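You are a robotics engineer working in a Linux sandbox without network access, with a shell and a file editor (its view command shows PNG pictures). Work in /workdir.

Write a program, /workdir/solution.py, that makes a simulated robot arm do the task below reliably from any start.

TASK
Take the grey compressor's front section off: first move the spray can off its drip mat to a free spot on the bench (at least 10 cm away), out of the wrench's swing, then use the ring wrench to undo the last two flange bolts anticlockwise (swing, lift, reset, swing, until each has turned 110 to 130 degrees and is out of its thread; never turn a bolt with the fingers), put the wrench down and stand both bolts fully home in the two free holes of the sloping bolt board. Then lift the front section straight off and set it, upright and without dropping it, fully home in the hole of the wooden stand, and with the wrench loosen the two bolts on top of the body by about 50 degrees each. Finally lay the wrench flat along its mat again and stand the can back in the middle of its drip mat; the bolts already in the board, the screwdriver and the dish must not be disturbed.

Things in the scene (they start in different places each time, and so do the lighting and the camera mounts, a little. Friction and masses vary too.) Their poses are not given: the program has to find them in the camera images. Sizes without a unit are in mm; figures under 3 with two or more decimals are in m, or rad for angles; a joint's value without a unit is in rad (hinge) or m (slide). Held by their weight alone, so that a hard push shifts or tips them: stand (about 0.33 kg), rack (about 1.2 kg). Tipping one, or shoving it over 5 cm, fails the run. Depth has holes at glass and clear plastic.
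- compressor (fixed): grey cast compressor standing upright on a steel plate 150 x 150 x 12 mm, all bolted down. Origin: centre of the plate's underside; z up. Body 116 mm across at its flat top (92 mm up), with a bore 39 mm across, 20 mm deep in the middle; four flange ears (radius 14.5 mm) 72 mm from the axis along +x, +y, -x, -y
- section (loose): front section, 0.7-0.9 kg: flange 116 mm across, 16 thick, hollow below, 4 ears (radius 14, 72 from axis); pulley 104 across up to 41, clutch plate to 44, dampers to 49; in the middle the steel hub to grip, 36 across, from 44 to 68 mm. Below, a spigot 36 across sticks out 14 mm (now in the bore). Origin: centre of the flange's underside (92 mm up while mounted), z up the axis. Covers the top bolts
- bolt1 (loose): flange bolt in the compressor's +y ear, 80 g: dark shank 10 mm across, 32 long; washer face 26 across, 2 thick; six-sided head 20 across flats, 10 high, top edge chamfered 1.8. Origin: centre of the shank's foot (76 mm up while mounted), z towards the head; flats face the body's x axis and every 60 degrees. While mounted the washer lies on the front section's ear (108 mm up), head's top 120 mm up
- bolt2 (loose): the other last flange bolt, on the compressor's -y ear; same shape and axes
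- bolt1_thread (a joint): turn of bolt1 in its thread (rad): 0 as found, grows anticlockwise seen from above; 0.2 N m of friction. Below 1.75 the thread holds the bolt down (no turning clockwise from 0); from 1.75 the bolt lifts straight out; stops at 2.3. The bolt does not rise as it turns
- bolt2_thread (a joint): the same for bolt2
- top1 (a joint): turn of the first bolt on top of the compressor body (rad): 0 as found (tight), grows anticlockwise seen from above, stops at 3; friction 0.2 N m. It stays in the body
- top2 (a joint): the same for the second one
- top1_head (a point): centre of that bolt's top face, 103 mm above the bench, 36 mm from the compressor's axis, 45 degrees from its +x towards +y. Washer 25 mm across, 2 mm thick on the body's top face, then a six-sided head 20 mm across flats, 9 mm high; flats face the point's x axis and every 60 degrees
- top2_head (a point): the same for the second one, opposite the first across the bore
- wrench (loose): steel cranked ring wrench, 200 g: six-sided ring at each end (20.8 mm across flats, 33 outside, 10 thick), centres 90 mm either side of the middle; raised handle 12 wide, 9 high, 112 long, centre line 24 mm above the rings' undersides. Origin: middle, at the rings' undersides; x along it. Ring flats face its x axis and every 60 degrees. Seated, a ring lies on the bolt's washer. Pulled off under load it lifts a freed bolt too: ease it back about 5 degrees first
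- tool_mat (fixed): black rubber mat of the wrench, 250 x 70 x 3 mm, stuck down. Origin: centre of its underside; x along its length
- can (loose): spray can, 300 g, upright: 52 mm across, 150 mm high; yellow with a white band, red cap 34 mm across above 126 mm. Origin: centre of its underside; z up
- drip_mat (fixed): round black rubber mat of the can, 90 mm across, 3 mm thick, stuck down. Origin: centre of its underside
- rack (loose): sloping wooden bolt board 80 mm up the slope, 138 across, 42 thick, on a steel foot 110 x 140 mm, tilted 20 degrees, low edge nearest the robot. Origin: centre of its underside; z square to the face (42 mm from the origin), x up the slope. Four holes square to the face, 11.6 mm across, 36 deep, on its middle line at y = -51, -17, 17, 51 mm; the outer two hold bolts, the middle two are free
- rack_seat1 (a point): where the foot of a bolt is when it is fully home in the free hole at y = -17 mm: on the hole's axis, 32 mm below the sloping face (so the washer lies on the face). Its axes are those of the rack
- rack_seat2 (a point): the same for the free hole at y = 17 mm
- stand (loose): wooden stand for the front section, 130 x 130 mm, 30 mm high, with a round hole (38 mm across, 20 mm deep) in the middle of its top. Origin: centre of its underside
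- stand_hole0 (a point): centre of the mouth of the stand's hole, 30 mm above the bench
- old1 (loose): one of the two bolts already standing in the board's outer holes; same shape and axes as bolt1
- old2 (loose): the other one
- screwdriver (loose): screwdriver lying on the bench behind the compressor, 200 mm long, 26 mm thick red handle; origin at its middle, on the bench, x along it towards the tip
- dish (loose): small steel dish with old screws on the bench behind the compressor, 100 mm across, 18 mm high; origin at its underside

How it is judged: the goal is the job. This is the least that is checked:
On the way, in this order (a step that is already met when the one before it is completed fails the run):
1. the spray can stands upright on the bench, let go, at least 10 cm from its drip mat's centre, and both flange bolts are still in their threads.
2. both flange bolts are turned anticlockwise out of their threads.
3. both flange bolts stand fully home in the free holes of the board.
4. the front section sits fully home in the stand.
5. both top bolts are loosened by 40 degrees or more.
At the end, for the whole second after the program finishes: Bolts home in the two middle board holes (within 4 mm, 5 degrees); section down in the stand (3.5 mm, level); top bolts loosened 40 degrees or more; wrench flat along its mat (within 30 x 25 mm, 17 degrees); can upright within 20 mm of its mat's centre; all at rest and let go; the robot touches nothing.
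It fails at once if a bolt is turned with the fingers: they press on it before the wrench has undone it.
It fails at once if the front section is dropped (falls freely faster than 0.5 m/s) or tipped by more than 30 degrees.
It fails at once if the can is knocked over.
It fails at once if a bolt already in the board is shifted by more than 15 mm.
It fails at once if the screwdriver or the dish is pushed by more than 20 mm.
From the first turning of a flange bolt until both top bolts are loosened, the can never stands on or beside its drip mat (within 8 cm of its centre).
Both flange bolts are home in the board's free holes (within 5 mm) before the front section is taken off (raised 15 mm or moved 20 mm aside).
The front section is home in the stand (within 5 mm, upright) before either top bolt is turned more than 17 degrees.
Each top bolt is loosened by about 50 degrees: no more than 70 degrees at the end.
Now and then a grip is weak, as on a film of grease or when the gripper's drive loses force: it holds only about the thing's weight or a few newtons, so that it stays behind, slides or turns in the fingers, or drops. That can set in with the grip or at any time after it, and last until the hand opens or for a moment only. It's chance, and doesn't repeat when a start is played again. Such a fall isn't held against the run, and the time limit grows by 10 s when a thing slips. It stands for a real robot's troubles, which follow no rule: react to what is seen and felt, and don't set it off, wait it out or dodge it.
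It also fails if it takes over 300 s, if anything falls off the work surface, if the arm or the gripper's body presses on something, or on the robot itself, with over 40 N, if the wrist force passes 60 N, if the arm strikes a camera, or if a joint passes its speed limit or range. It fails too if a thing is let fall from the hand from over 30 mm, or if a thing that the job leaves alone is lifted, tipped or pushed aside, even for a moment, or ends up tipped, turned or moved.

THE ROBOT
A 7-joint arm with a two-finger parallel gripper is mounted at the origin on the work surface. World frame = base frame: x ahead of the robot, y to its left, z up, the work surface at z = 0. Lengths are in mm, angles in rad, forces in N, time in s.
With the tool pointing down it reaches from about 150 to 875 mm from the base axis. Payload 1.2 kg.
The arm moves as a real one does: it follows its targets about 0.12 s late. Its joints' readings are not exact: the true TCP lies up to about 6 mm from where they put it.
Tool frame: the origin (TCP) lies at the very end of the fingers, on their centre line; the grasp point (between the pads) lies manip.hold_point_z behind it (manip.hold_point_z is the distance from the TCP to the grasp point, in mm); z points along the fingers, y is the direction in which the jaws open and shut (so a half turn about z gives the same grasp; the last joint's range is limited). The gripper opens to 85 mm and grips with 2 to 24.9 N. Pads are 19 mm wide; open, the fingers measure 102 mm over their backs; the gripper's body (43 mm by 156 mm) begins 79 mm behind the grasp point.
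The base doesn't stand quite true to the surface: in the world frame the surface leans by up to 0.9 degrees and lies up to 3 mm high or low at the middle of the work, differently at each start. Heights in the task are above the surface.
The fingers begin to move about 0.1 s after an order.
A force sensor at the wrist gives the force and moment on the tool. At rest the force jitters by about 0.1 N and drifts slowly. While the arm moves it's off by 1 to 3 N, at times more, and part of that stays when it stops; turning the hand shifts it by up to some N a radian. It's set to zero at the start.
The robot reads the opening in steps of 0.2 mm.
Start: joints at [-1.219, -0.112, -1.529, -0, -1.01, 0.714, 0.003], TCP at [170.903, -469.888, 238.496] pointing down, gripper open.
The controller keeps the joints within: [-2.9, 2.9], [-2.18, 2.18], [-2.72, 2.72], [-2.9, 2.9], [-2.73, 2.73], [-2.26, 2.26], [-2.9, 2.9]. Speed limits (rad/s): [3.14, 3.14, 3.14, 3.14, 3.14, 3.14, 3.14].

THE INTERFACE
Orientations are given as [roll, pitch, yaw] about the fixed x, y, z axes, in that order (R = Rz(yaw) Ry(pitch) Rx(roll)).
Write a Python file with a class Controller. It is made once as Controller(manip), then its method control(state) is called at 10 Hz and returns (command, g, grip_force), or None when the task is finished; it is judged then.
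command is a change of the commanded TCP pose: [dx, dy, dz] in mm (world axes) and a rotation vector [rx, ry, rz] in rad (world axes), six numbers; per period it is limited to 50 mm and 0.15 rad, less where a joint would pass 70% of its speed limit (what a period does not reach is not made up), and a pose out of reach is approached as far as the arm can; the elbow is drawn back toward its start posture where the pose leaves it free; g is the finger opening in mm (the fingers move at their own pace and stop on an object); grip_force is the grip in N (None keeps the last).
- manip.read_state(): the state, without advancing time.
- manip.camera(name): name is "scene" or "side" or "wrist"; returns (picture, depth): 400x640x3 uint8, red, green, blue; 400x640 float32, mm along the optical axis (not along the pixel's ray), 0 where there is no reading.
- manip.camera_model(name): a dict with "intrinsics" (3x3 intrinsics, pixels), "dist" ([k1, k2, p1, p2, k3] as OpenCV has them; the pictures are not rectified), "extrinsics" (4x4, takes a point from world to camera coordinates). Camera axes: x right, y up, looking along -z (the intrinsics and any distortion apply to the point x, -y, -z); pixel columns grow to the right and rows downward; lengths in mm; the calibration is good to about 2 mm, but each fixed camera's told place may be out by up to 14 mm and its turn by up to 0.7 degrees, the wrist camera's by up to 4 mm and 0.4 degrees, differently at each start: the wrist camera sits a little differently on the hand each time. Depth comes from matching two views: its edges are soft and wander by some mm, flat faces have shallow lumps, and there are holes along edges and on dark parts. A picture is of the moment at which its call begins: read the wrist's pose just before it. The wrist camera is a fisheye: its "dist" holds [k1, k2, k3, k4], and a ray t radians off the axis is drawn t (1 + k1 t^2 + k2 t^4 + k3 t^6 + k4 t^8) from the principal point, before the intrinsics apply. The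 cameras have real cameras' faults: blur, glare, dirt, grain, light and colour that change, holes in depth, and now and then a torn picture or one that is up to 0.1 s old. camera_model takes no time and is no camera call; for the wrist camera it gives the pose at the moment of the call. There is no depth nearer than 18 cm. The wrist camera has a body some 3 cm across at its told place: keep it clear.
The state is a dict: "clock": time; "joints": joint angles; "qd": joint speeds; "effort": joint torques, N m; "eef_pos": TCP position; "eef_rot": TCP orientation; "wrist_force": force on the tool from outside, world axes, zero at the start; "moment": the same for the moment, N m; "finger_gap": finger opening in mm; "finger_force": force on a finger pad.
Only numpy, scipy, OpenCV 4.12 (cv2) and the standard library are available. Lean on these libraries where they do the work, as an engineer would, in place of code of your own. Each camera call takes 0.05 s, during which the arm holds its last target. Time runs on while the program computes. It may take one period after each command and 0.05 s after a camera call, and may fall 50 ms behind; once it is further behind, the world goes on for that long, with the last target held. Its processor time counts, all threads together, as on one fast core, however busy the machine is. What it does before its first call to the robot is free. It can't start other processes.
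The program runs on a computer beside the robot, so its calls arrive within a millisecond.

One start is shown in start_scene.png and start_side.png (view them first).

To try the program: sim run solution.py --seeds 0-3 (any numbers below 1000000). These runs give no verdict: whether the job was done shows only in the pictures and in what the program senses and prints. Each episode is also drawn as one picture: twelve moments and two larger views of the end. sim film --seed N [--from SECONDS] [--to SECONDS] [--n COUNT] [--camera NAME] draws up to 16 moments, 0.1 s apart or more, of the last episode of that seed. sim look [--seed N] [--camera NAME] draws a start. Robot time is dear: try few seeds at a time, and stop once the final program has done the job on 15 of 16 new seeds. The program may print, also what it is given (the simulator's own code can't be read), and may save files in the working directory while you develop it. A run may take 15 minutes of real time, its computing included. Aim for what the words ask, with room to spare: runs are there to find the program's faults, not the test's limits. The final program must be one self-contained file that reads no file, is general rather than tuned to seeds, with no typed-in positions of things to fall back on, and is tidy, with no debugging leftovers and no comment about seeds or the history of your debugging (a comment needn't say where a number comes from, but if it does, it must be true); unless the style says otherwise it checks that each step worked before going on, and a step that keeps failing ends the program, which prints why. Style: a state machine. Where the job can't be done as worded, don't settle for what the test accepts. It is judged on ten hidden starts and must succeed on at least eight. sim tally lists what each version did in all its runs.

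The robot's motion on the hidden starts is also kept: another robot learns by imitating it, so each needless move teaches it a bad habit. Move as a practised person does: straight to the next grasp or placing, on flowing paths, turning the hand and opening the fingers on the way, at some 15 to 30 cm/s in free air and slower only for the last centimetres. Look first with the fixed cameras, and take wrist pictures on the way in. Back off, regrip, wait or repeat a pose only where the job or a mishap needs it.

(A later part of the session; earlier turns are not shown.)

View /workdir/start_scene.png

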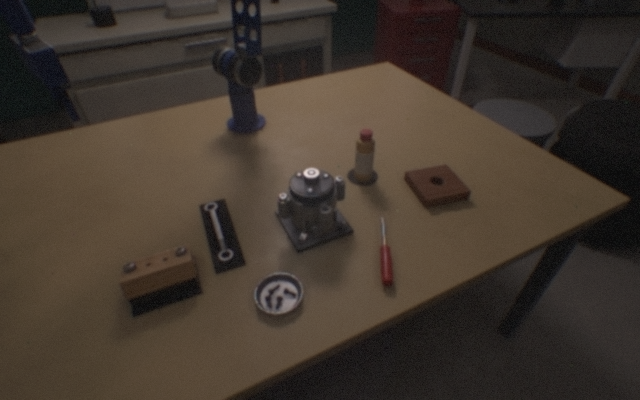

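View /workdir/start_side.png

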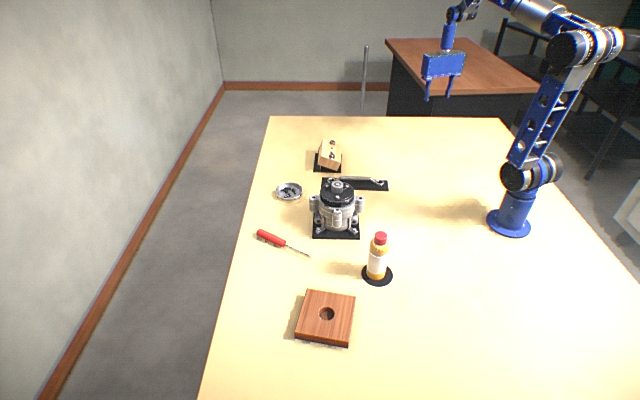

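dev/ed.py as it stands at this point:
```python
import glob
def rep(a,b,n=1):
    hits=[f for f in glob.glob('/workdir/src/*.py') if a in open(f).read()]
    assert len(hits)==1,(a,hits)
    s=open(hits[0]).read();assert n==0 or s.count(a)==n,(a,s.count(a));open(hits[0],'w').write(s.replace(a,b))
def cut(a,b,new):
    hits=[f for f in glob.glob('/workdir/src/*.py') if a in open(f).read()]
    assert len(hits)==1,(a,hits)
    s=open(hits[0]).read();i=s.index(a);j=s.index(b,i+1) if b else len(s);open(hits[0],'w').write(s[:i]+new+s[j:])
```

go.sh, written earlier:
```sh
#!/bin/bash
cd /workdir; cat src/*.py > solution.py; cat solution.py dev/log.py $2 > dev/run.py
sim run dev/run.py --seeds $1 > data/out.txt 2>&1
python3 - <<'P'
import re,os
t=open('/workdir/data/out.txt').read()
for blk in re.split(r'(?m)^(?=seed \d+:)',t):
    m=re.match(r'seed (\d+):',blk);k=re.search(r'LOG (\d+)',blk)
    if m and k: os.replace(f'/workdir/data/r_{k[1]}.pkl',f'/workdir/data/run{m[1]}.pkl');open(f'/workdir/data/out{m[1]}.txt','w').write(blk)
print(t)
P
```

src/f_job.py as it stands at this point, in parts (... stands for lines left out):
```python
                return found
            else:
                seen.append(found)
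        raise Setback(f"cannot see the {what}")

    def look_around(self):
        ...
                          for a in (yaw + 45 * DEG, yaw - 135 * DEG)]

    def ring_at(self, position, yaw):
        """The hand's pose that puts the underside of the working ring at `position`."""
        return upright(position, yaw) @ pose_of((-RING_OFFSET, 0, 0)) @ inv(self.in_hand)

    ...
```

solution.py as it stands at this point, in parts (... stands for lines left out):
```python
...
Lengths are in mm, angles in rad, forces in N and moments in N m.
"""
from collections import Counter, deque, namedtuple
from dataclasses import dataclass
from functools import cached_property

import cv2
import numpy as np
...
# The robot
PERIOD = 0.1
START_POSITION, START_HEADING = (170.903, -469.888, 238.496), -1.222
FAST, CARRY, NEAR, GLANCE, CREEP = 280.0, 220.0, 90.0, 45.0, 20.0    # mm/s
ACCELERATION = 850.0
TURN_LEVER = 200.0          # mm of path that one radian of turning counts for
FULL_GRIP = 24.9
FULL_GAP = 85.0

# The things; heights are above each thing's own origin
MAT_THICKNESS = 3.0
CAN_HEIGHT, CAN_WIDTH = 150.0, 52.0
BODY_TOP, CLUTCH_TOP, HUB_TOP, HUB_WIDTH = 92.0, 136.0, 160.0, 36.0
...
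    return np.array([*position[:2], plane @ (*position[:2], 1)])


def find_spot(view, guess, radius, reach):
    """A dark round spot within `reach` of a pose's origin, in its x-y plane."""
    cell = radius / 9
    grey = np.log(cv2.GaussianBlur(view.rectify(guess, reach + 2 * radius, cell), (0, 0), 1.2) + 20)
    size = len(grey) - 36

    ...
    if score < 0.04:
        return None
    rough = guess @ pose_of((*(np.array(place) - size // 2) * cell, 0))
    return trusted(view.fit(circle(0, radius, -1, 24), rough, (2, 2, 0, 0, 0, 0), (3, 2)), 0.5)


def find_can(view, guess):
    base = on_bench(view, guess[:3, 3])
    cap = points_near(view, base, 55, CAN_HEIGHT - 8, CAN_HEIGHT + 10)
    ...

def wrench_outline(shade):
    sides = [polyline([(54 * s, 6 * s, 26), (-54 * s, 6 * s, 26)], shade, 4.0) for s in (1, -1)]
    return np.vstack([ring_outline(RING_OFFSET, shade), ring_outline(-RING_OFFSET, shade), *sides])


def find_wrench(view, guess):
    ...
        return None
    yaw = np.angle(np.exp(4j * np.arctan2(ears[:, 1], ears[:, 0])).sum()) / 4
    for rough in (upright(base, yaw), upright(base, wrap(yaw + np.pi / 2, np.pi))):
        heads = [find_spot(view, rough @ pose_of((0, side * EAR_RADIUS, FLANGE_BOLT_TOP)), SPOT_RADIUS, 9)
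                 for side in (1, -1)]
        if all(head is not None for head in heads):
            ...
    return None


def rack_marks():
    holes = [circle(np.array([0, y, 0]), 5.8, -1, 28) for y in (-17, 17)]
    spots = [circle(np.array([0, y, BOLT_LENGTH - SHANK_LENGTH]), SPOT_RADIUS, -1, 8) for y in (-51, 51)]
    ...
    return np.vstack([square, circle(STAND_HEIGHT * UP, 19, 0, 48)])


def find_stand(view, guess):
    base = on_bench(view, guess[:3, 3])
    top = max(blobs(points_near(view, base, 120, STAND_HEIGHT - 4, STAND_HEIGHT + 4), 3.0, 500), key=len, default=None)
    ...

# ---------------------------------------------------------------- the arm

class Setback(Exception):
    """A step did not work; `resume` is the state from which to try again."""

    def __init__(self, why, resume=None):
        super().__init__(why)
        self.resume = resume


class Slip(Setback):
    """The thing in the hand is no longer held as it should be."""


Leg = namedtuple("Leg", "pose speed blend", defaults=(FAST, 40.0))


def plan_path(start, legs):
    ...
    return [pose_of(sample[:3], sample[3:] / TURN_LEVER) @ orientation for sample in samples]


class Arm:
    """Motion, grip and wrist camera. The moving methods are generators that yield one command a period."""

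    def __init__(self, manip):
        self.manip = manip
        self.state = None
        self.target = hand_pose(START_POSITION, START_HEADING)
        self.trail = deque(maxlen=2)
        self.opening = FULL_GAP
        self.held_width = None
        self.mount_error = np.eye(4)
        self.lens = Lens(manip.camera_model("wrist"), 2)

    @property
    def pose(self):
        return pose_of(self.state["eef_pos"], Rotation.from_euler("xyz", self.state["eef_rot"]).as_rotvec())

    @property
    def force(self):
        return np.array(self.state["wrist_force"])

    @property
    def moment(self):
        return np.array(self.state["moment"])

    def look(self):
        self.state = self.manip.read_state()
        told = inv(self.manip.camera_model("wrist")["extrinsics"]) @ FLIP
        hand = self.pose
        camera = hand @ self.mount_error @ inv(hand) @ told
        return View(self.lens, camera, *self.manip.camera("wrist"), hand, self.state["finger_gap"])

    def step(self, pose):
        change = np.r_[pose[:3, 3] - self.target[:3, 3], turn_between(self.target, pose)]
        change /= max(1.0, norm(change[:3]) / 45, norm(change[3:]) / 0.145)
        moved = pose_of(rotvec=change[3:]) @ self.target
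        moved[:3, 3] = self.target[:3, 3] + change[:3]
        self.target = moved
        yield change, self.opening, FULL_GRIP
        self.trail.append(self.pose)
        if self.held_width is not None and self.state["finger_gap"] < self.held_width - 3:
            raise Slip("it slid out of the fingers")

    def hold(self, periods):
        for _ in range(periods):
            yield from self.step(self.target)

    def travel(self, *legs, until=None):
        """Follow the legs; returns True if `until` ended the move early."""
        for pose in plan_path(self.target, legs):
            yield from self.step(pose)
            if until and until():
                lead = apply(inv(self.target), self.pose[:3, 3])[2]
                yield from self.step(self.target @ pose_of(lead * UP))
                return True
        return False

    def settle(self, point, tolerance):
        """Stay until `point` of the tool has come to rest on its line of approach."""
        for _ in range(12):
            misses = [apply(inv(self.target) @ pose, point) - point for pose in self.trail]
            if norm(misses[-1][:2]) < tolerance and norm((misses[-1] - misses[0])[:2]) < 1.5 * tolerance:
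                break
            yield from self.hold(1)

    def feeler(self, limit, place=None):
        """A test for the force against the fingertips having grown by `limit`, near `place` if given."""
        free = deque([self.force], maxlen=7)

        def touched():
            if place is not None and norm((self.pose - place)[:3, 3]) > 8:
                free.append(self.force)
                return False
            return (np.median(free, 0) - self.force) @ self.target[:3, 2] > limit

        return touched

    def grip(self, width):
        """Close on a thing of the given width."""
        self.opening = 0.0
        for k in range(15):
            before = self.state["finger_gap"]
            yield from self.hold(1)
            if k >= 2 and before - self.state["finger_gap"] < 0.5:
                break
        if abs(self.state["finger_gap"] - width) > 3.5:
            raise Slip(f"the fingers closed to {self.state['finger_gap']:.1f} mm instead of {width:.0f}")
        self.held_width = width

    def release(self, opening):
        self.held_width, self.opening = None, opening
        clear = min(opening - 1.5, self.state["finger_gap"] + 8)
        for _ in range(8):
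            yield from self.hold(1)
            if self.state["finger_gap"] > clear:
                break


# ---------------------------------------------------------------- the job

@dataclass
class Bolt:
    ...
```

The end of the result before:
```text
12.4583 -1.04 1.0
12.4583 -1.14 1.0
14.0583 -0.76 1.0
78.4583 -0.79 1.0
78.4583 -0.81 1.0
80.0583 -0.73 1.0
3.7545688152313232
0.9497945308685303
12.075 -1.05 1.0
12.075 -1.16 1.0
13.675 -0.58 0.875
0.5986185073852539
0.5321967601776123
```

```bash
cd /workdir; PYTHONPATH=dev python3 - <<'E'
from ed import *
rep("from dataclasses import dataclass\n","from dataclasses import dataclass\nfrom enum import Enum, auto\n")
rep("FAST, CARRY, NEAR, GLANCE, CREEP = 280.0, 220.0, 90.0, 45.0, 20.0    # mm/s","FAST, CARRY, BRISK, NEAR, SLOW, CREEP, TOUCH = 290.0, 230.0, 160.0, 90.0, 45.0, 22.0, 11.0     # mm/s")
rep("FULL_GAP = 85.0\n","FULL_GAP = 85.0\nFORCE_LIMIT = 22.0\nMAX_SETBACKS = 4            # in any one state\n")
rep("FULL_GRIP = 24.9","FULL_GRIP = 24.9")
rep("""    return np.vstack([ring_outline(RING_OFFSET, shade), ring_outline(-RING_OFFSET, shade), *sides])
""","""    bends = [polyline([(55.3 * s, -4.5, 28.5), (55.3 * s, 4.5, 28.5)], 0, 0.6, 0.5) for s in (1, -1)]
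    return np.vstack([ring_outline(RING_OFFSET, shade), ring_outline(-RING_OFFSET, shade), *sides, *bends])


def find_held_wrench(view, guess):
    \"\"\"The wrench between the pads, where it can pitch and slide a little.\"\"\"
    pivot = pose_of(HANDLE_HEIGHT * UP)
    outline = wrench_outline(0)
    outline = outline[outline[:, 0] > -35]
    outline[:, :3] -= pivot[:3, 3]
    pose = trusted(view.fit(outline, guess @ pivot, (0.4, 0.2, 0.2, 0.01, 0.04, 0.02), (9, 5, 3, 2)), 0.45)
    return None if pose is None else pose @ inv(pivot)
""")
rep("def find_can(view",'''def find_flats(view, head):
    """Direction of a flat of a bolt's head, from the six-fold pattern of its edges; good to a few degrees."""
    cell = 0.35
    rows, columns = np.gradient(np.log(view.rectify(upright(head - 0.7 * UP), 12, cell) + 40))
    ticks = (np.arange(len(rows)) - len(rows) // 2) * cell
    radius = np.hypot(ticks, ticks[:, None])
    weights = np.clip(radius - 6.5, 0, 1) * np.clip(10.6 - radius, 0, 1) * np.hypot(rows, columns)
    return np.angle((weights * np.exp(6j * np.arctan2(rows, columns))).sum()) / 6


def find_can(view''')
rep("def rack_marks():",'''def refine_section(view, guess):
    outline = np.vstack([circle((HUB_TOP - BODY_TOP) * UP, 17.7, 1, 40), circle(41 * UP, 52, 0, 60)])
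    return trusted(view.fit(outline, guess, (3, 3, 0, 0, 0, 0)), 0.45)


def hide_section(view, section):
    """Mask a held section: its round body and its four ears."""
    view.hide(apply(section, np.vstack([circle(0, 59), circle(42 * UP, 53)])[:, :3]))
    for ear in along(np.arange(4) * np.pi / 2):
        rims = [circle(r * ear + z * UP, 15, 0, 12) for z in (0, 16) for r in (55, EAR_RADIUS)]
        view.hide(apply(section, np.vstack(rims)[:, :3]))


def rack_marks():''')
cut("class Setback","class Slip",'''class Setback(Exception):
    """A step did not work."""


''')
cut("class Arm:",None,'''class Arm:
    """Motion, grip and wrist camera. The moving methods are generators that yield one command a period."""

    def __init__(self, manip):
        self.manip = manip
        self.lens = Lens(manip.camera_model("wrist"), 2)
        self.mount_error = np.eye(4)
        self.target = hand_pose(START_POSITION, START_HEADING)
        self.opening = FULL_GAP
        self.held_width = None
        self.trail = deque(maxlen=5)
        self.sense(manip.read_state())

    def sense(self, state):
        self.pose = pose_of(state["eef_pos"], Rotation.from_euler("xyz", state["eef_rot"]).as_rotvec())
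        self.force, self.moment = np.array(state["wrist_force"]), np.array(state["moment"])
        self.gap, self.squeeze = state["finger_gap"], state["finger_force"]

    def look(self):
        self.sense(self.manip.read_state())
        told = inv(self.manip.camera_model("wrist")["extrinsics"]) @ FLIP
        camera = self.pose @ self.mount_error @ inv(self.pose) @ told
        return View(self.lens, camera, *self.manip.camera("wrist"), self.pose, self.gap)

    def step(self, pose):
        change = np.r_[pose[:3, 3] - self.target[:3, 3], turn_between(self.target, pose)]
        change /= max(1.0, norm(change[:3]) / 45, norm(change[3:]) / 0.148)
        moved = pose_of(rotvec=change[3:]) @ self.target
        moved[:3, 3] = self.target[:3, 3] + change[:3]
        self.target, force_before = moved, norm(self.force)
        yield change, self.opening, FULL_GRIP
        self.trail.append(self.pose)
        if norm(self.force) > FORCE_LIMIT >= force_before:
            raise Setback("the hand met too much resistance")
        if self.held_width is not None and self.gap < 0.6 * self.held_width:
            self.held_width = None
            raise Slip("it slid out of the fingers")

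    def hold(self, periods):
        for _ in range(periods):
            yield from self.step(self.target)

    def halt(self):
        """Stop where the arm is, rather than where it was going."""
        yield from self.step(self.pose)

    def on_line(self, point, tolerance):
        """Whether a point of the tool is steady on the line along which the fingers are to advance."""
        before, now = (apply(inv(self.target) @ self.trail[k], point)[:2] - point[:2] for k in (-2, -1))
        return norm(now) < tolerance and norm(now - before) < tolerance

    def travel(self, *legs, until=None, gate=None):
        """Follow the legs; returns True if `until` ended the move early."""
        for pose in plan_path(self.target, legs):
            if gate and norm((pose - gate.pose)[:3, 3]) < 2.5:
                for _ in range(12):
                    if self.on_line(gate.point, gate.tolerance):
                        break
                    yield from self.hold(1)
                gate = None
            yield from self.step(pose)
            if until and until():
                lead = apply(inv(self.target), self.pose[:3, 3])[2]
                yield from self.step(self.target @ pose_of(lead * UP))
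                return True
        return False

    def feeler(self, limit, place, reach=8.0):
        """A test for the force against the fingertips growing by `limit` once the hand is near `place`."""
        free, near = deque([self.force], maxlen=5), False

        def touched():
            nonlocal near
            near = near or norm((self.pose - place)[:3, 3]) < reach
            if not near:
                free.append(self.force)
            return near and (np.median(free, 0) - self.force) @ self.target[:3, 2] > limit

        return touched

    def grip(self, width):
        """Close on a thing of the given width."""
        self.opening = 0.0
        for k in range(15):
            before = self.gap
            yield from self.hold(1)
            if k >= 2 and (before - self.gap < 0.5 or self.squeeze > 0.9 * FULL_GRIP):
                break
        if abs(self.gap - width) > 3.5:
            raise Setback(f"the fingers closed to {self.gap:.1f} mm instead of {width:.0f}")
        self.held_width = width

    def release(self, opening):
        self.held_width, self.opening = None, opening
        clear = min(opening - 1.5, self.gap + 7)
        for _ in range(8):
            yield from self.hold(1)
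            if self.gap > clear:
                break
''')
rep('''Leg = namedtuple("Leg", "pose speed blend", defaults=(FAST, 40.0))
''','''Leg = namedtuple("Leg", "pose speed blend", defaults=(FAST, 40.0))      # blend: corner rounding at its end
Gate = namedtuple("Gate", "pose point tolerance")       # not to be passed until the point is lined up
''')
rep("def find_stand(view","""def refine_stand(view, guess):
    return trusted(view.fit(stand_outline(view, guess), guess, (2, 2, 0, 0, 0, 0.005), (8, 4, 2)), 0.4)


def find_stand(view""")
E
cat > src/f_job.py <<'E'


# ---------------------------------------------------------------- the job

class State(Enum):
    LOOK_AROUND = auto()
    FETCH_CAN = auto()
    SET_CAN = auto()
    FETCH_WRENCH = auto()
    LOCATE_BOLTS = auto()
    SEAT_RING = auto()
    SWING = auto()
    LAY_WRENCH = auto()
    FETCH_BOLT = auto()
    STAND_BOLT = auto()
    FETCH_SECTION = auto()
    SET_SECTION = auto()
    WITHDRAW = auto()
    RECOVER_CAN = auto()
    RECOVER_WRENCH = auto()
    RECOVER_BOLT = auto()
    RECOVER_SECTION = auto()
    DONE = auto()


AFTER_SETBACK = {
    State.FETCH_CAN: State.RECOVER_CAN,
    State.SET_CAN: State.RECOVER_CAN,
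    State.FETCH_WRENCH: State.RECOVER_WRENCH,
    State.LOCATE_BOLTS: State.RECOVER_WRENCH,
    State.SEAT_RING: State.RECOVER_WRENCH,
    State.SWING: State.RECOVER_WRENCH,
    State.LAY_WRENCH: State.RECOVER_WRENCH,
    State.FETCH_BOLT: State.RECOVER_BOLT,
    State.STAND_BOLT: State.RECOVER_BOLT,
    State.FETCH_SECTION: State.RECOVER_SECTION,
    State.SET_SECTION: State.RECOVER_SECTION,
}


@dataclass(eq=False)
class Bolt:
    head: np.ndarray            # centre of its top face
    flats: float                # direction of a flat, as found
    outward: float              # direction from the compressor's axis to the bolt
    on_flange: bool
    turned: float = 0.0

    @property
    def remaining(self):
        return (120 if self.on_flange else 50) * DEG - self.turned

    @property
    def head_height(self):
        return 10.0 if self.on_flange else 9.0


class Controller:
    """Each state is a generator method of the same name: it yields commands and returns the next state."""

    def __init__(self, manip):
        self.manip = manip
        self.arm = Arm(manip)
        self.departure = []         # legs by which the hand leaves its last place; the next move starts with them
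        self.in_hand = None         # pose of the held thing in the tool frame
        self.rough, self.raised = {}, None
        self.can = self.drip_mat = self.wrench = self.tool_mat = None
        self.compressor = self.section = self.rack = self.stand = None
        self.to_turn, self.to_stand, self.top_bolts = [], [], []
        self.ring_over = None       # the bolt on or over which the ring is
        self.section_home = False
        self.machine = self.run()

    def control(self, state):
        self.arm.sense(state)
        return next(self.machine, None)

    def run(self):
        state, setbacks = State.LOOK_AROUND, Counter()
        while state is not State.DONE:
            try:
                state = yield from getattr(self, state.name.lower())()
            except Setback as setback:
                setbacks[state] += 1
                print(f"{state.name}: {setback}")
                if setbacks[state] > MAX_SETBACKS:
                    print(f"Giving up: {state.name} keeps failing.")
                    return
                self.departure = []
                state = AFTER_SETBACK.get(state, state)
        print("Job done.")

    # -------- helpers

    def go(self, *legs, **watch):
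        legs, self.departure = (*self.departure, *legs), []
        return (yield from self.arm.travel(*legs, **watch))

    def leave_upwards(self, *stages):
        """Have the next move start straight up, in stages of (height, speed, blend)."""
        self.departure = [Leg(shifted(self.arm.target, rise * UP), *rest) for rise, *rest in stages]

    def sight(self, what, finder, agreement=1.5):
        """Take wrist pictures until two agree on a pose, so that no torn or stale one is believed."""
        seen = []
        for _ in range(6):
            view = self.arm.look()
            found = finder(view)
            if found is None:
                yield from self.arm.hold(1)
            elif any(norm((found - earlier)[:3, 3]) < agreement for earlier in seen):
                return found, view
            else:
                seen.append(found)
        raise Setback(f"cannot see the {what}")

    def correct_survey(self, name, seen):
        """Shift all rough poses by the fixed camera's error on one thing."""
        error = (seen - self.rough[name])[:3, 3] - MAT_THICKNESS * UP
        self.rough = {key: shifted(pose, error) for key, pose in self.rough.items()}
        self.raised = self.raised + error

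    @property
    def rack_side(self):
        return np.sign((self.rough["rack"] - self.rough["compressor"])[1, 3])

    # -------- looking round

    def look_around(self):
        view = self.arm.look()
        fingers = find_fingers(view)
        for name in ("scene", "side"):
            model = self.manip.camera_model(name)
            found, self.raised = survey(View(Lens(model, 1), inv(model["extrinsics"]) @ FLIP, *self.manip.camera(name)))
            self.rough = {**found, **self.rough}
            missing = {"compressor", "can", "tool_mat", "rack", "stand"} - set(self.rough)
            if not missing:
                break
        yield from self.arm.hold(1)
        if missing or fingers.support < 0.5:
            raise Setback(f"cannot see the {', '.join(sorted(missing)) or 'fingers'}")
        self.arm.mount_error = inv(fingers.pose) @ view.hand
        self.can = self.rough["can"]
        return State.FETCH_CAN

    # -------- the can

    def parking_spot(self):
        """The nearest place that is clear of everything, the wrench's swing included."""
        mat, compressor = self.drip_mat[:3, 3] - MAT_THICKNESS * UP, self.rough["compressor"][:3, 3]
        spots = np.vstack([mat + r * along(np.arange(0, 360, 10) * DEG) for r in (135, 160, 185, 210)])
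        room = np.partition(norm(spots[:, None, :2] - self.raised[::10, :2], axis=2), 2, axis=1)[:, 2]
        reach = norm(spots[:, :2], axis=1)
        margin = np.min([room - 110, norm(spots - compressor, axis=1) - 340, reach - 340, 620 - reach], 0)
        return upright(spots[np.argmax(np.minimum(margin, 15) - 0.1 * norm(spots - mat, axis=1))])

    def fetch_can(self):
        arm = self.arm
        arm.opening = FULL_GAP
        yield from self.go(Leg(hand_pose(self.can[:3, 3] + (CAN_HEIGHT + 55) * UP, 0)))
        self.can, view = yield from self.sight("can", lambda view: find_can(view, self.can))
        if self.drip_mat is None:
            self.drip_mat = find_drip_mat(view, self.can)
            if self.drip_mat is None:
                raise Setback("cannot see the drip mat")
            self.correct_survey("can", self.can)
        grasp = hand_pose(self.can[:3, 3] + 80 * UP, 0)
        yield from self.go(Leg(shifted(grasp, 80 * UP), FAST, 15), Leg(grasp, BRISK))
        yield from arm.grip(CAN_WIDTH)
        self.in_hand = inv(arm.pose) @ self.can
        self.leave_upwards((3, CREEP, 0), (20, NEAR, 10))
        return State.SET_CAN

    def set_can(self):
        arm = self.arm
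        place = self.drip_mat if self.section_home else self.parking_spot()
        goal = hand_pose(place[:3, 3] + self.in_hand[2, 3] * UP, 0)
        landed = yield from self.go(Leg(shifted(goal, 20 * UP), BRISK, 10), Leg(shifted(goal, 3 * UP), NEAR, 0),
                                    Leg(shifted(goal, -12 * UP), CREEP), until=arm.feeler(2, goal))
        if not landed:
            raise Setback("the can was not felt to land")
        yield from self.let_go_of_can()
        return State.WITHDRAW if self.section_home else State.FETCH_WRENCH

    def let_go_of_can(self):
        self.can = upright((self.arm.pose @ self.in_hand)[:3, 3])
        yield from self.arm.release(FULL_GAP)
        self.leave_upwards((118, FAST, 30))

    def recover_can(self):
        yield from self.probe()

    def probe(self):
        yield from self.arm.halt()
        for k in range(3):
            self.arm.look()
            yield from self.arm.hold(3)
        raise RuntimeError

    recover_wrench = recover_bolt = recover_section = recover_can

    # -------- the wrench

    def fetch_wrench(self):
        arm = self.arm
        guess = self.rough["tool_mat"] if self.wrench is None else self.wrench
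        hold = pose_of((4, 0, HANDLE_HEIGHT - self.manip.hold_point_z)) @ DOWN
        yield from self.go(Leg(shifted(guess @ hold, 170 * UP), FAST, 60), Leg(shifted(guess @ hold, 95 * UP)))
        self.wrench, view = yield from self.sight("wrench", lambda view: find_wrench(view, guess))
        if self.tool_mat is None:
            self.tool_mat = find_tool_mat(view, self.wrench)
            if self.tool_mat is None:
                raise Setback("cannot see the wrench's mat")
            self.correct_survey("tool_mat", self.tool_mat)
        arm.opening = 32
        grasp = self.wrench @ hold
        yield from self.go(Leg(shifted(grasp, 30 * UP), FAST, 15), Leg(grasp, NEAR))
        yield from arm.grip(HANDLE_WIDTH)
        self.in_hand, self.ring_over = inv(arm.pose) @ self.wrench, None
        self.track_wrench()
        self.leave_upwards((4, CREEP, 0), (125 if self.section_home else 165, CARRY, 50))
        return State.LOCATE_BOLTS if self.compressor is None else State.SEAT_RING

    def track_wrench(self, view=None):
        """Bring the wrench's pose in the hand up to date; returns the picture used."""
        for _ in range(3):
            view = view or self.arm.look()
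            wrench = find_held_wrench(view, view.hand @ self.in_hand)
            if wrench is not None:
                self.in_hand = inv(view.hand) @ wrench
                dbg('   ring', apply(self.in_hand, (90, 0, 0)), turn_between(DOWN, self.in_hand) / DEG)
                return view
            view = None
        raise Slip("the wrench has shifted in the fingers")

    def ring_at(self, position, yaw):
        """The hand's pose that puts the underside of the working ring at `position`."""
        return upright(position, yaw) @ pose_of((-RING_OFFSET, 0, 0)) @ inv(self.in_hand)

    @property
    def ring(self):
        return self.arm.pose @ self.in_hand @ pose_of((RING_OFFSET, 0, 0))

    def locate_bolts(self):
        rough = self.rough["compressor"]
        side = np.sign((self.tool_mat - rough)[1, 3])
        yield from self.go(Leg(hand_pose(rough[:3, 3] + (-55, 5 * side - 10, HUB_TOP + 42), 0), CARRY))
        self.compressor, _ = yield from self.sight("compressor", lambda view: find_compressor(view, rough))
        self.section = shifted(self.compressor, BODY_TOP * UP)
        axis, yaw = self.compressor[:3, 3], yaw_of(self.compressor)
        dbg('comp', axis, yaw / DEG)
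        self.to_turn = [Bolt(axis + EAR_RADIUS * along(a) + FLANGE_BOLT_TOP * UP, yaw, a, True)
                        for a in (yaw - side * np.pi / 2, yaw + side * np.pi / 2)]
        self.to_stand = self.to_turn[::-1]
        self.top_bolts = [Bolt(axis + TOP_BOLT_RADIUS * along(a) + TOP_BOLT_TOP * UP, yaw, a, False)
                          for a in (yaw + 45 * DEG, yaw - 135 * DEG)]
        return State.SEAT_RING

    def starting_yaw(self, bolt):
        """The wrench's direction that fits the head and leaves room for the swing, handle towards the robot."""
        half_swing = (min(bolt.remaining, SIXTH) + RING_PLAY) / 2
        room = (106 if bolt.on_flange else 150) * DEG
        middles = wrap(bolt.flats + bolt.turned + SIXTH * np.arange(6) + half_swing)
        middles = middles[np.abs(wrap(middles + np.pi - bolt.outward)) + half_swing < room]
        return min(middles, key=abs) - half_swing

    def approach_bolt(self, bolt, yaw):
        """Bring the ring close beside a bolt and look at it; returns the leg that leads on over it."""
        high = bolt.head + (58 if bolt.on_flange else 22) * UP
        low = bolt.head + (32 if bolt.on_flange else 20) * UP
        aside = 31 * along(yaw + np.pi / 2)
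        aside *= 1 if aside @ (self.ring[:3, 3] - bolt.head) > 0 else -1
        if self.ring_over is not None:
            self.departure.append(Leg(self.ring_at((*self.ring[:2, 3], high[2]), yaw_of(self.ring)), CARRY, 20))
        yield from self.go(Leg(self.ring_at(high + aside, yaw), FAST, 20), Leg(self.ring_at(low + aside, yaw), BRISK))
        self.ring_over = None
        head, view = yield from self.sight("bolt", lambda view: find_spot(view, upright(bolt.head), 5), 0.6)
        dbg('spot', head[:3, 3] - bolt.head, 'flats', wrap(find_flats(view, head[:3, 3]) - bolt.flats - bolt.turned, SIXTH) / DEG)
        bolt.head = head[:3, 3]
        self.track_wrench(view)
        return Leg(self.ring_at((*bolt.head[:2], low[2] - 3), yaw), BRISK, 10)

    def seat_ring(self):
        arm, bolt = self.arm, self.to_turn[0]
        yaw = self.starting_yaw(bolt)
        if self.ring_over is bolt:
            legs = [Leg(self.ring_at(bolt.head + 9 * UP, a)) for a in np.linspace(yaw_of(self.ring), yaw, 7)[2:-1]]
        else:
            legs = [(yield from self.approach_bolt(bolt, yaw))]
        self.ring_over = bolt
        for twist in np.array([0, 0, -7, 7, -15, 15]) * DEG:
            above, mouth, deep, beyond = (self.ring_at(bolt.head + z * UP, yaw + twist)
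                                          for z in (8, 0.5, 2 - bolt.head_height, -4 - bolt.head_height))
            yield from self.go(*legs, Leg(above, BRISK, 3), Leg(deep, CREEP, 0), Leg(beyond, TOUCH),
                               until=arm.feeler(1.3, mouth, 4), gate=Gate(mouth, apply(self.in_hand, (RING_OFFSET, 0, 0)), 0.6))
            view = self.track_wrench()
            depth = bolt.head[2] - self.ring[2, 3]
            head = find_spot(view, upright(bolt.head), 1.5)
            dbg('seat', self.ring[:3, 3] - bolt.head, head is not None and head[:3, 3] - bolt.head)
            if depth > bolt.head_height - 4:
                bolt.head = bolt.head if head is None else head[:3, 3]
                bolt.turned += twist
                return State.SWING
            legs = []
        raise Setback("the ring does not go on the bolt")

    def swing(self):
        arm, bolt = self.arm, self.to_turn[0]
        centre, start, before = np.array([*bolt.head[:2], self.ring[2, 3] + 1.2]), self.starting_yaw(bolt), bolt.turned
        start = nearest(start, yaw_of(self.ring), SIXTH)
        sweep = (bolt.remaining if bolt.remaining < 68 * DEG else SIXTH) + RING_PLAY
        shares = np.linspace(0, 1, 7 + int(sweep / (7 * DEG)))[1:]
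        rest_force, rest_moment, torques = arm.force, arm.moment, []
        for share in (*shares ** 2 * (3 - 2 * shares), 1):
            yield from arm.step(self.ring_at(centre, start + share * sweep))
            bolt.turned = before + max(0, wrap(yaw_of(self.ring) - start) - RING_PLAY)
            lever = (arm.pose[:3, 3] - centre) / 1000
            torques.append(-(arm.moment - rest_moment + np.cross(lever, arm.force - rest_force))[2])
        dbg('swung', bolt.turned / DEG, np.array(torques))
        if np.median(torques[len(torques) // 2:]) < 0.1:
            bolt.turned = before
            raise Setback("the wrench swung without turning the bolt")
        eased = start + sweep - 7 * DEG
        self.departure = [Leg(self.ring_at(centre, eased), NEAR, 0.1),
                          Leg(self.ring_at(bolt.head + 8 * UP, eased), SLOW, 4)]
        if bolt.remaining < 5 * DEG:
            self.to_turn.pop(0)
        return State.SEAT_RING if self.to_turn else State.LAY_WRENCH

    def lay_wrench(self):
        arm = self.arm
        goal = self.tool_mat @ inv(self.in_hand)
        clear = shifted(self.departure[-1].pose, (8 if self.section_home else 22) * UP)
        landed = yield from self.go(Leg(clear, CARRY, 10), Leg(shifted(goal, (clear - goal)[2, 3] * UP), FAST, 60),
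                                    Leg(shifted(goal, 3 * UP), CARRY, 0), Leg(shifted(goal, -8 * UP), CREEP),
                                    until=arm.feeler(2.5, goal))
        dbg('wrench down', landed, (arm.pose - goal)[:3, 3])
        if not landed:
            raise Setback("the wrench was not felt to land")
        self.wrench = self.tool_mat
        yield from arm.release(32)
        self.leave_upwards((170, FAST, 60))
        return State.FETCH_CAN if self.section_home else State.FETCH_BOLT

    # -------- the flange bolts

    def fetch_bolt(self):
        arm, bolt = self.arm, self.to_stand[0]
        arm.opening = 32
        heading = nearest(bolt.flats + bolt.turned + np.pi / 2, bolt.flats + self.rack_side * np.pi / 2, SIXTH)
        yield from self.go(Leg(hand_pose(bolt.head + 66 * UP, heading), FAST, 25),
                           Leg(hand_pose(bolt.head + 25 * UP, heading)))
        head, view = yield from self.sight("bolt", lambda view: find_spot(view, upright(bolt.head), 6), 0.8)
        dbg('bolt', head[:3, 3] - bolt.head, 'turned', 120 + wrap(find_flats(view, head[:3, 3]) - bolt.flats, SIXTH) / DEG)
        grasp = hand_pose(head[:3, 3] - 8.5 * UP, heading)
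        yield from self.go(Leg(grasp, NEAR), gate=Gate(grasp, np.zeros(3), 1.5))
        yield from arm.grip(BOLT_FLATS)
        self.in_hand = inv(arm.pose) @ head
        self.track_bolt()
        across = np.sin(bolt.outward) * self.rack_side < 0
        start, rest = arm.target, arm.force
        if (yield from self.go(Leg(shifted(start, 9 * UP), CREEP), until=lambda: (rest - arm.force)[2] > 6)):
            raise Setback("the bolt does not come out")
        self.leave_upwards((26, NEAR, 0), (92 if across else 50, CARRY, 15))
        if across:
            self.departure.append(Leg(shifted(self.departure[-1].pose, -2 * EAR_RADIUS * along(bolt.outward)), CARRY))
        return State.STAND_BOLT

    def track_bolt(self, view=None):
        for _ in range(3):
            view = view or self.arm.look()
            head = find_spot(view, view.hand @ self.in_hand, 3)
            if head is not None:
                self.in_hand = inv(view.hand) @ head
                dbg('   head', self.in_hand[:3, 3])
                return
            view = None
        raise Slip("the bolt has shifted in the fingers")

    def foot_at(self, face, place):
        """The hand's pose that holds the bolt square to the board, its foot at `place` from the face's centre."""
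        turn = upright((0, 0, 0), self.rack_side * np.pi / 2) @ DOWN
        return face @ pose_of(place) @ turn @ pose_of(-apply(self.in_hand, -BOLT_LENGTH * UP))

    def stand_bolt(self):
        arm, side = self.arm, self.rack_side
        hole = np.array([0, side * (-17 if len(self.to_stand) == 2 else 17), 0])
        if self.rack is None:
            face = self.rough["rack"] @ pose_of(62 * UP, (0, -RACK_SLOPE, 0))
            yield from self.go(Leg(self.foot_at(face, (0, -45 * side, 50)), CARRY))
            self.rack, view = yield from self.sight("board", lambda view: find_rack(view, self.rough["rack"]), 0.6)
        else:
            yield from self.go(Leg(self.foot_at(self.rack, hole + (0, -10 * side, 40)), CARRY))
            self.rack, view = yield from self.sight("board", lambda view: refine_rack(view, self.rack), 0.6)
        dbg('rack', self.rack[:3, 3], yaw_of(self.rack) / DEG)
        self.track_bolt(view)
        foot = apply(self.in_hand, -BOLT_LENGTH * UP)
        legs = [Leg(self.foot_at(self.rack, hole + 22 * UP), BRISK, 8)]
        for offset in (np.zeros(3), *1.4 * along(side * np.array([-90, 90, -30, -150, 30, 150]) * DEG)):
            above, mouth, inside, deep, beyond = (self.foot_at(self.rack, hole + offset + z * UP)
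                                                  for z in (9, 0.5, -4, 3 - SHANK_LENGTH, -6 - SHANK_LENGTH))
            yield from self.go(*legs, Leg(above, NEAR, 2), Leg(inside, CREEP, 0), Leg(deep, SLOW, 0), Leg(beyond, CREEP),
                               until=arm.feeler(5, mouth, 4), gate=Gate(mouth, foot, 0.5))
            reached = apply(inv(self.rack) @ arm.pose, foot)
            dbg('insert', reached - hole)
            if reached[2] < 2.5 - SHANK_LENGTH:
                break
            self.track_bolt()
            legs = []
        else:
            raise Setback("the bolt does not go into its hole")
        self.track_bolt()
        yield from arm.release(32)
        self.to_stand.pop(0)
        out = arm.target @ pose_of(-30 * UP)
        self.departure = [Leg(out, FAST, 15), Leg(shifted(out, (0, -70 * side, 95)))]
        return State.FETCH_BOLT if self.to_stand else State.FETCH_SECTION

    # -------- the front section

    def fetch_section(self):
        arm = self.arm
        hold = pose_of(51 * UP) @ upright((0, 0, 0), -yaw_of(self.section)) @ DOWN
        yield from self.go(Leg(shifted(self.section @ hold, 48 * UP)))
        arm.opening = 54
        self.section, _ = yield from self.sight("front section", lambda view: refine_section(view, self.section))
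        grasp = self.section @ hold
        yield from self.go(Leg(grasp @ pose_of(-25 * UP), NEAR, 8), Leg(grasp, NEAR), gate=Gate(grasp, np.zeros(3), 1.5))
        yield from arm.grip(HUB_WIDTH)
        self.section, view = yield from self.sight("front section", lambda view: refine_section(view, self.section))
        self.in_hand = inv(view.hand) @ self.section
        dbg('section', self.in_hand[:3, 3])
        self.leave_upwards((20, CREEP, 0), (46, NEAR, 10))
        return State.SET_SECTION

    def set_section(self):
        arm = self.arm
        spigot = apply(self.in_hand, -SPIGOT_LENGTH * UP)

        def spigot_at(place):
            return hand_pose(self.stand[:3, 3] + STAND_HEIGHT * UP + place, 0) @ pose_of(-spigot)

        def past_section(finder, guess):
            def find(view):
                hide_section(view, view.hand @ self.in_hand)
                return finder(view, guess)
            return find

        lifted = self.departure[-1].pose
        way = (self.rough["stand"] - lifted)[:3, 3] * (1, 1, 0)
        yield from self.go(Leg(shifted(lifted, way * (1 - 150 / norm(way))), CARRY))
        self.stand, _ = yield from self.sight("stand", past_section(find_stand, self.rough["stand"]))
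        dbg('stand', self.stand[:3, 3])
        legs = [Leg(spigot_at(45 * UP), CARRY, 25)]
        for offset in (np.zeros(3), np.zeros(3), *1.6 * along(np.arange(6) * SIXTH)):
            above, mouth, beyond = (spigot_at(offset + z * UP) for z in (10, 0.5, -7 - SPIGOT_LENGTH))
            yield from self.go(*legs, Leg(above, NEAR, 2), Leg(beyond, CREEP),
                               until=arm.feeler(5, mouth, 4), gate=Gate(mouth, spigot, 0.6))
            reached = apply(arm.pose, spigot) - self.stand[:3, 3] - STAND_HEIGHT * UP
            dbg('enter', reached)
            if reached[2] < 2.5 - SPIGOT_LENGTH:
                break
            self.stand, _ = yield from self.sight("stand", past_section(refine_stand, self.stand), 0.6)
            dbg('stand', self.stand[:3, 3])
            legs = []
        else:
            raise Setback("the front section does not go into the stand")
        yield from arm.release(54)
        self.section_home, self.to_turn = True, self.top_bolts
        self.leave_upwards((60, FAST, 30))
        return State.FETCH_WRENCH

    def withdraw(self):
        yield from self.go(Leg(hand_pose(self.can[:3, 3] + (CAN_HEIGHT + 55) * UP, 0)))
        self.can, _ = yield from self.sight("can", lambda view: find_can(view, self.can))
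        dbg('can', (self.can - self.drip_mat)[:3, 3])
        return State.DONE if norm((self.can - self.drip_mat)[:2, 3]) < 10 else State.FETCH_CAN
E
PYTHONPATH=dev python3 - <<'E'
from ed import *
rep('''def find_spot(view, guess, radius, reach):
    """A dark round spot within `reach` of a pose's origin, in its x-y plane."""
    cell = radius / 9''','''def find_spot(view, guess, reach):
    """The dark spot on a bolt's head, within `reach` of a pose's origin and in its x-y plane."""
    cell = SPOT_RADIUS / 9''')
rep("reach + 2 * radius","reach + 2 * SPOT_RADIUS");rep("circle(0, radius, -1, 24)","circle(0, SPOT_RADIUS, -1, 24)");rep("FLANGE_BOLT_TOP)), SPOT_RADIUS, 9)","FLANGE_BOLT_TOP)), 9)")
E
time dev/go.sh 0-3
```

```text
seed 0: ran (18.97 s, 0.87 s of it while the program computed)
  peaks (forces smoothed over 0.04 s; joint_speed as a share of its limit): {'wrist_N': 9.37, 'joint_speed': 0.25}
  printed:
    LOG 249600
      13.5    ring [-85.7   -0.25  12.94] [-0.29  0.02  0.58]
      16.5 LOCATE_BOLTS: cannot see the compressor
    Traceback (most recent call last):
      File "/workdir/dev/run.py", line 1222, in control
        try: return _C.control(s,st)
                    ~~~~~~~~~~^^^^^^
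      File "/workdir/dev/run.py", line 794, in control
        return next(self.machine, None)
      File "/workdir/dev/run.py", line 800, in run
        state = yield from getattr(self, state.name.lower())()
                ^^^^^^^^^^^^^^^^^^^^^^^^^^^^^^^^^^^^^^^^^^^^^^
      File "/workdir/dev/run.py", line 909, in recover_can
        yield from self.probe()
      File "/workdir/dev/run.py", line 916, in probe
        raise RuntimeError
    RuntimeError
seed 1: ran (113.31 s, 0.91 s of it while the program computed)
  peaks (forces smoothed over 0.04 s; joint_speed as a share of its limit): {'wrist_N': 9.36, 'joint_speed': 0.47}
  printed:
    LOG 275133
      13.7    ring [-85.49  -0.18  14.17] [-0.58  0.82  0.38]
      16.2 comp [582.4   22.44   2.68] 11.346769574054566
      17.9 spot [-1.49 -0.34  0.  ] flats 0.9328696493892257
      17.9    ring [-85.59  -0.3   14.31] [-0.59  0.89  0.49]
      20.9    ring [-85.72  -0.34  13.45] [-0.59  0.36  0.52]
      20.9 seat [  0.28  -0.2  -11.41] [ 0.32 -0.2   0.  ]
      22.5 swung 59.4379135763414 [0.04 0.08 0.07 0.11 0.3  0.29 0.32 0.24 0.26 0.27 0.24 0.29 0.23 0.22 0.18 0.23]
      25.6    ring [-86.16  -0.5   11.96] [-0.5  -0.6   0.64]
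      25.6 seat [ 1.95  0.58 -1.96] [-0.51 -0.48  0.  ]
      28.6    ring [-86.43  -0.78  10.44] [-0.43 -1.55  0.83]
      28.6 seat [ -0.04  -0.13 -10.96] [-0.07 -0.22  0.  ]
      30.3 swung 119.40348635406937 [0.03 0.02 0.04 0.12 0.24 0.22 0.17 0.22 0.17 0.17 0.17 0.11 0.14 0.11 0.1  0.11 0.09]
      32.5 spot [ 0.14 -0.3   0.  ] flats -4.469237492800193
      32.5    ring [-86.75  -0.02  10.33] [-0.8  -1.6   0.29]
      35.4    ring [-86.79  -0.04   8.23] [-0.92 -2.94  0.25]
      35.4 seat [  0.55   0.08 -10.11] [ 0.86 -0.48  0.  ]
      37.1 swung 59.37047940823196 [0.03 0.03 0.03 0.07 0.28 0.27 0.28 0.25 0.12 0.17 0.27 0.19 0.23 0.23 0.2  0.19]
      41.4    ring [-87.02   0.01   8.45] [-1.03 -2.79  0.18]
      41.4 seat [ -0.49   0.71 -11.  ] [-0.16  0.42  0.  ]
      43.1 swung 119.12572416459727 [0.01 0.03 0.03 0.06 0.28 0.23 0.26 0.2  0.18 0.2  0.23 0.18 0.22 0.16 0.17 0.14 0.18]
      46.5 wrench down True [ 0.86 -0.22  0.01]
      49.6 bolt [-0.8   0.97  0.  ] turned 116.55923186418507
      50.7    head [-0.41  0.05 -8.36]
      54.4 rack [554.61 359.92  64.21] 8.266804861272805
      54.4    head [-0.4   0.01 -8.36]
      57.2 insert [  1.47   0.31 -32.77]
      57.2    head [-0.33 -0.06 -8.36]
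      59.6 bolt [0.13 1.   0.  ] turned 116.96257518466464
      60.7    head [ 1.51 -0.06 -8.36]
      63.9 rack [555.43 360.26  63.84] 8.197980722217002
      63.9    head [ 1.49  0.01 -8.36]
      66.6 insert [  1.51   0.57 -32.56]
      66.6    head [ 1.46 -0.1  -8.36]
      70.9 section [-0.01  0.08 51.16]
      73.8 stand [ 593.86 -359.21    2.18]
      77.1 enter [  1.24  -0.83 -12.79]
      80.6    ring [-84.63  -0.22  15.88] [-0.45  1.91  0.36]
      83.3 spot [-1.18 -0.33  0.  ] flats -1.4075050869050267
      83.3    ring [-84.59  -0.56  15.89] [-0.42  1.91  0.62]
      85.5    ring [-85.12  -0.71  13.55] [-0.57  0.41  0.68]
      85.5 seat [-0.21 -0.3  -4.85] [-0.16  0.11  0.  ]
      87.2    ring [-87.41  -0.35   2.86] [-0.77 -6.29  0.4 ]
      87.2 seat [ 0.77 -1.17 -2.04] [-0.3   0.01  0.  ]
      89.6    ring [-87.62  -0.5    1.74] [-0.84 -6.99  0.47]
      89.6 seat [ 0.13  0.11 -3.39] [0.27 0.12 0.  ]
      92.3    ring [-87.71  -0.58   2.16] [-1.18 -6.72  0.48]
      92.3 seat [-0.36  0.52 -7.42] [ 0.23 -0.16  0.  ]
      93.8 swung 49.43899904303124 [0.05 0.13 0.19 0.21 0.27 0.23 0.22 0.2  0.13 0.19 0.07 0.05 0.13 0.1 ]
      96.1 spot [-0.72  0.11  0.  ] flats -1.1727832881685811
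      96.1    ring [-88.01  -1.1    1.59] [-0.96 -7.06  0.82]
      98.8    ring [-88.02  -0.97   0.65] [-0.98 -7.65  0.71]
      98.8 seat [-0.01 -0.19 -9.43] [ 0.03 -0.86  0.  ]
     100.3 swung 49.17006952209625 [-0.03  0.02  0.06  0.18  0.26  0.29  0.3   0.3   0.31  0.35  0.27  0.23  0.22  0.21  0.24]
     103.2 wrench down True [ 0.53 -0.42  0.32]
     111.9 can [-1.75  2.8  -0.13]
     111.9 Job done.
seed 2: ran (17.36 s, 1.41 s of it while the program computed)
  peaks (forces smoothed over 0.04 s; joint_speed as a share of its limit): {'wrist_N': 5.86, 'joint_speed': 0.24}
  printed:
    LOG 235502
      14.2    ring [-84.76   0.11  11.69] [-0.06 -0.78  0.19]
      14.9 LOCATE_BOLTS: it slid out of the fingers
    Traceback (most recent call last):
      File "/workdir/dev/run.py", line 1222, in control
        try: return _C.control(s,st)
                    ~~~~~~~~~~^^^^^^
      File "/workdir/dev/run.py", line 794, in control
        return next(self.machine, None)
      File "/workdir/dev/run.py", line 800, in run
        state = yield from getattr(self, state.name.lower())()
                ^^^^^^^^^^^^^^^^^^^^^^^^^^^^^^^^^^^^^^^^^^^^^^
      File "/workdir/dev/run.py", line 909, in recover_can
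        yield from self.probe()
      File "/workdir/dev/run.py", line 916, in probe
        raise RuntimeError
    RuntimeError
seed 3: ran (108.09 s, 0.44 s of it while the program computed)
  peaks (forces smoothed over 0.04 s; joint_speed as a share of its limit): {'wrist_N': 13.75, 'joint_speed': 0.47}
  printed:
    LOG 240497
      12.7    ring [-85.07  -0.41  13.17] [-0.12  0.2   0.33]
      15.2 comp [566.26  -6.97  -1.3 ] 2.057715566864317
      16.2 spot [ 0.37 -0.24  0.  ] flats -1.8587126557746978
      16.2    ring [-85.63   0.5   11.59] [-0.1  -0.81 -0.28]
      18.5    ring [-85.97   0.24   9.82] [ 0.26 -1.92 -0.2 ]
      18.5 seat [ 0.87 -0.34 -9.78] [ 0.38 -0.69  0.  ]
      20.1 swung 59.16030561428869 [0.05 0.07 0.08 0.09 0.31 0.25 0.23 0.24 0.25 0.17 0.21 0.21 0.16 0.24 0.21 0.2 ]
      23.4    ring [-86.2    0.02   9.09] [ 0.6  -2.37 -0.11]
      23.4 seat [ 0.42 -0.28 -9.73] [ 0.12 -0.77  0.  ]
      25.2 swung 119.30210776738191 [0.05 0.01 0.06 0.18 0.25 0.25 0.22 0.23 0.21 0.24 0.19 0.11 0.2  0.17 0.19 0.14 0.15]
      28.9 spot [-1.34  0.03  0.  ] flats 1.3898163365494396
      28.9    ring [-85.98  -0.44  10.4 ] [ 0.02 -1.53  0.09]
      31.8    ring [-86.27  -0.48   9.12] [-0.17 -2.34  0.12]
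      31.8 seat [  0.41  -0.11 -10.26] [ 0.09 -0.21  0.  ]
      33.4 swung 59.25896735211215 [ 0.04 -0.03  0.06  0.06  0.28  0.25  0.23  0.28  0.23  0.25  0.15  0.18  0.19  0.23  0.16  0.17]
      37.1    ring [-86.31  -0.48   8.97] [-0.3  -2.44  0.14]
      37.1 seat [  0.06  -0.25 -10.37] [-0.38 -0.74  0.  ]
      38.9 swung 119.38334911769033 [0.02 0.05 0.03 0.07 0.24 0.25 0.25 0.26 0.21 0.22 0.24 0.25 0.2  0.18 0.2  0.17 0.17]
      41.8 wrench down True [ 1.03 -2.19  0.23]
      44.7 bolt [0.21 1.99 0.  ] turned 113.98451460901546
      45.8    head [-0.9  -0.4  -8.34]
      49.4 rack [ 553.56 -346.02   59.08] -3.816602901261558
      49.4    head [-0.9  -0.54 -8.34]
      52.5 insert [  1.1   -1.53 -32.23]
      52.5    head [-0.86 -0.49 -8.34]
      54.9 bolt [-0.24  2.12  0.  ] turned 117.38488564209817
      56.0    head [-0.44 -0.28 -8.36]
      59.2 rack [ 555.23 -346.93   59.35] -3.743008293233152
      59.2    head [-0.38 -0.51 -8.36]
      61.0 insert [ 1.59 -2.39 -0.33]
      61.0    head [-0.47 -0.42 -8.36]
      63.3 insert [ 1.8  -3.6  -1.68]
      63.3    head [-0.77 -0.34 -8.36]
      66.6 insert [  1.95  -3.26 -33.09]
      66.6    head [-0.34 -0.45 -8.36]
      70.9 section [ 0.08 -0.1  51.16]
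      73.7 stand [573.76 367.63   1.41]
      77.2 enter [  0.34   0.45 -14.39]
      80.8    ring [-85.72  -0.59  13.16] [-0.17  0.18  0.36]
      83.1 spot [-0.94  0.08  0.  ] flats 3.0057479842525368
      83.1    ring [-86.3   -0.19  11.27] [-0.48 -1.01  0.07]
      86.1    ring [-86.5   -0.12  10.27] [-0.69 -1.64  0.02]
      86.1 seat [ 0.43  0.21 -8.51] [ 0.38 -0.25  0.  ]
      87.6 swung 49.271546819510384 [0.05 0.01 0.11 0.26 0.26 0.29 0.31 0.27 0.26 0.26 0.26 0.28 0.2  0.22 0.21]
      89.9 spot [-0.14  0.6   0.  ] flats -3.2979517605008466
      89.9    ring [-86.4    0.35  10.69] [-1.13 -1.38 -0.22]
      93.1    ring [-86.56   0.04   9.57] [-1.25 -2.1   0.02]
      93.1 seat [ 0.49 -0.46 -9.98] [ 0.13 -0.56  0.  ]
      94.7 swung 49.29023880649562 [0.03 0.03 0.09 0.18 0.28 0.26 0.29 0.35 0.31 0.25 0.25 0.27 0.32 0.22 0.22]
      97.7 wrench down True [ 1.35 -2.8   0.39]
     106.7 can [ 0.17 -0.93  0.04]
     106.7 Job done.
seed 0 drawn, picture: /workdir/pics/film_21_0.png
seed 1 drawn, picture: /workdir/pics/film_21_1.png
seed 2 drawn, picture: /workdir/pics/film_21_2.png
seed 3 drawn, picture: /workdir/pics/film_21_3.png
4 run


real	6m7.709s
user	0m0.095s
sys	0m0.028s
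```

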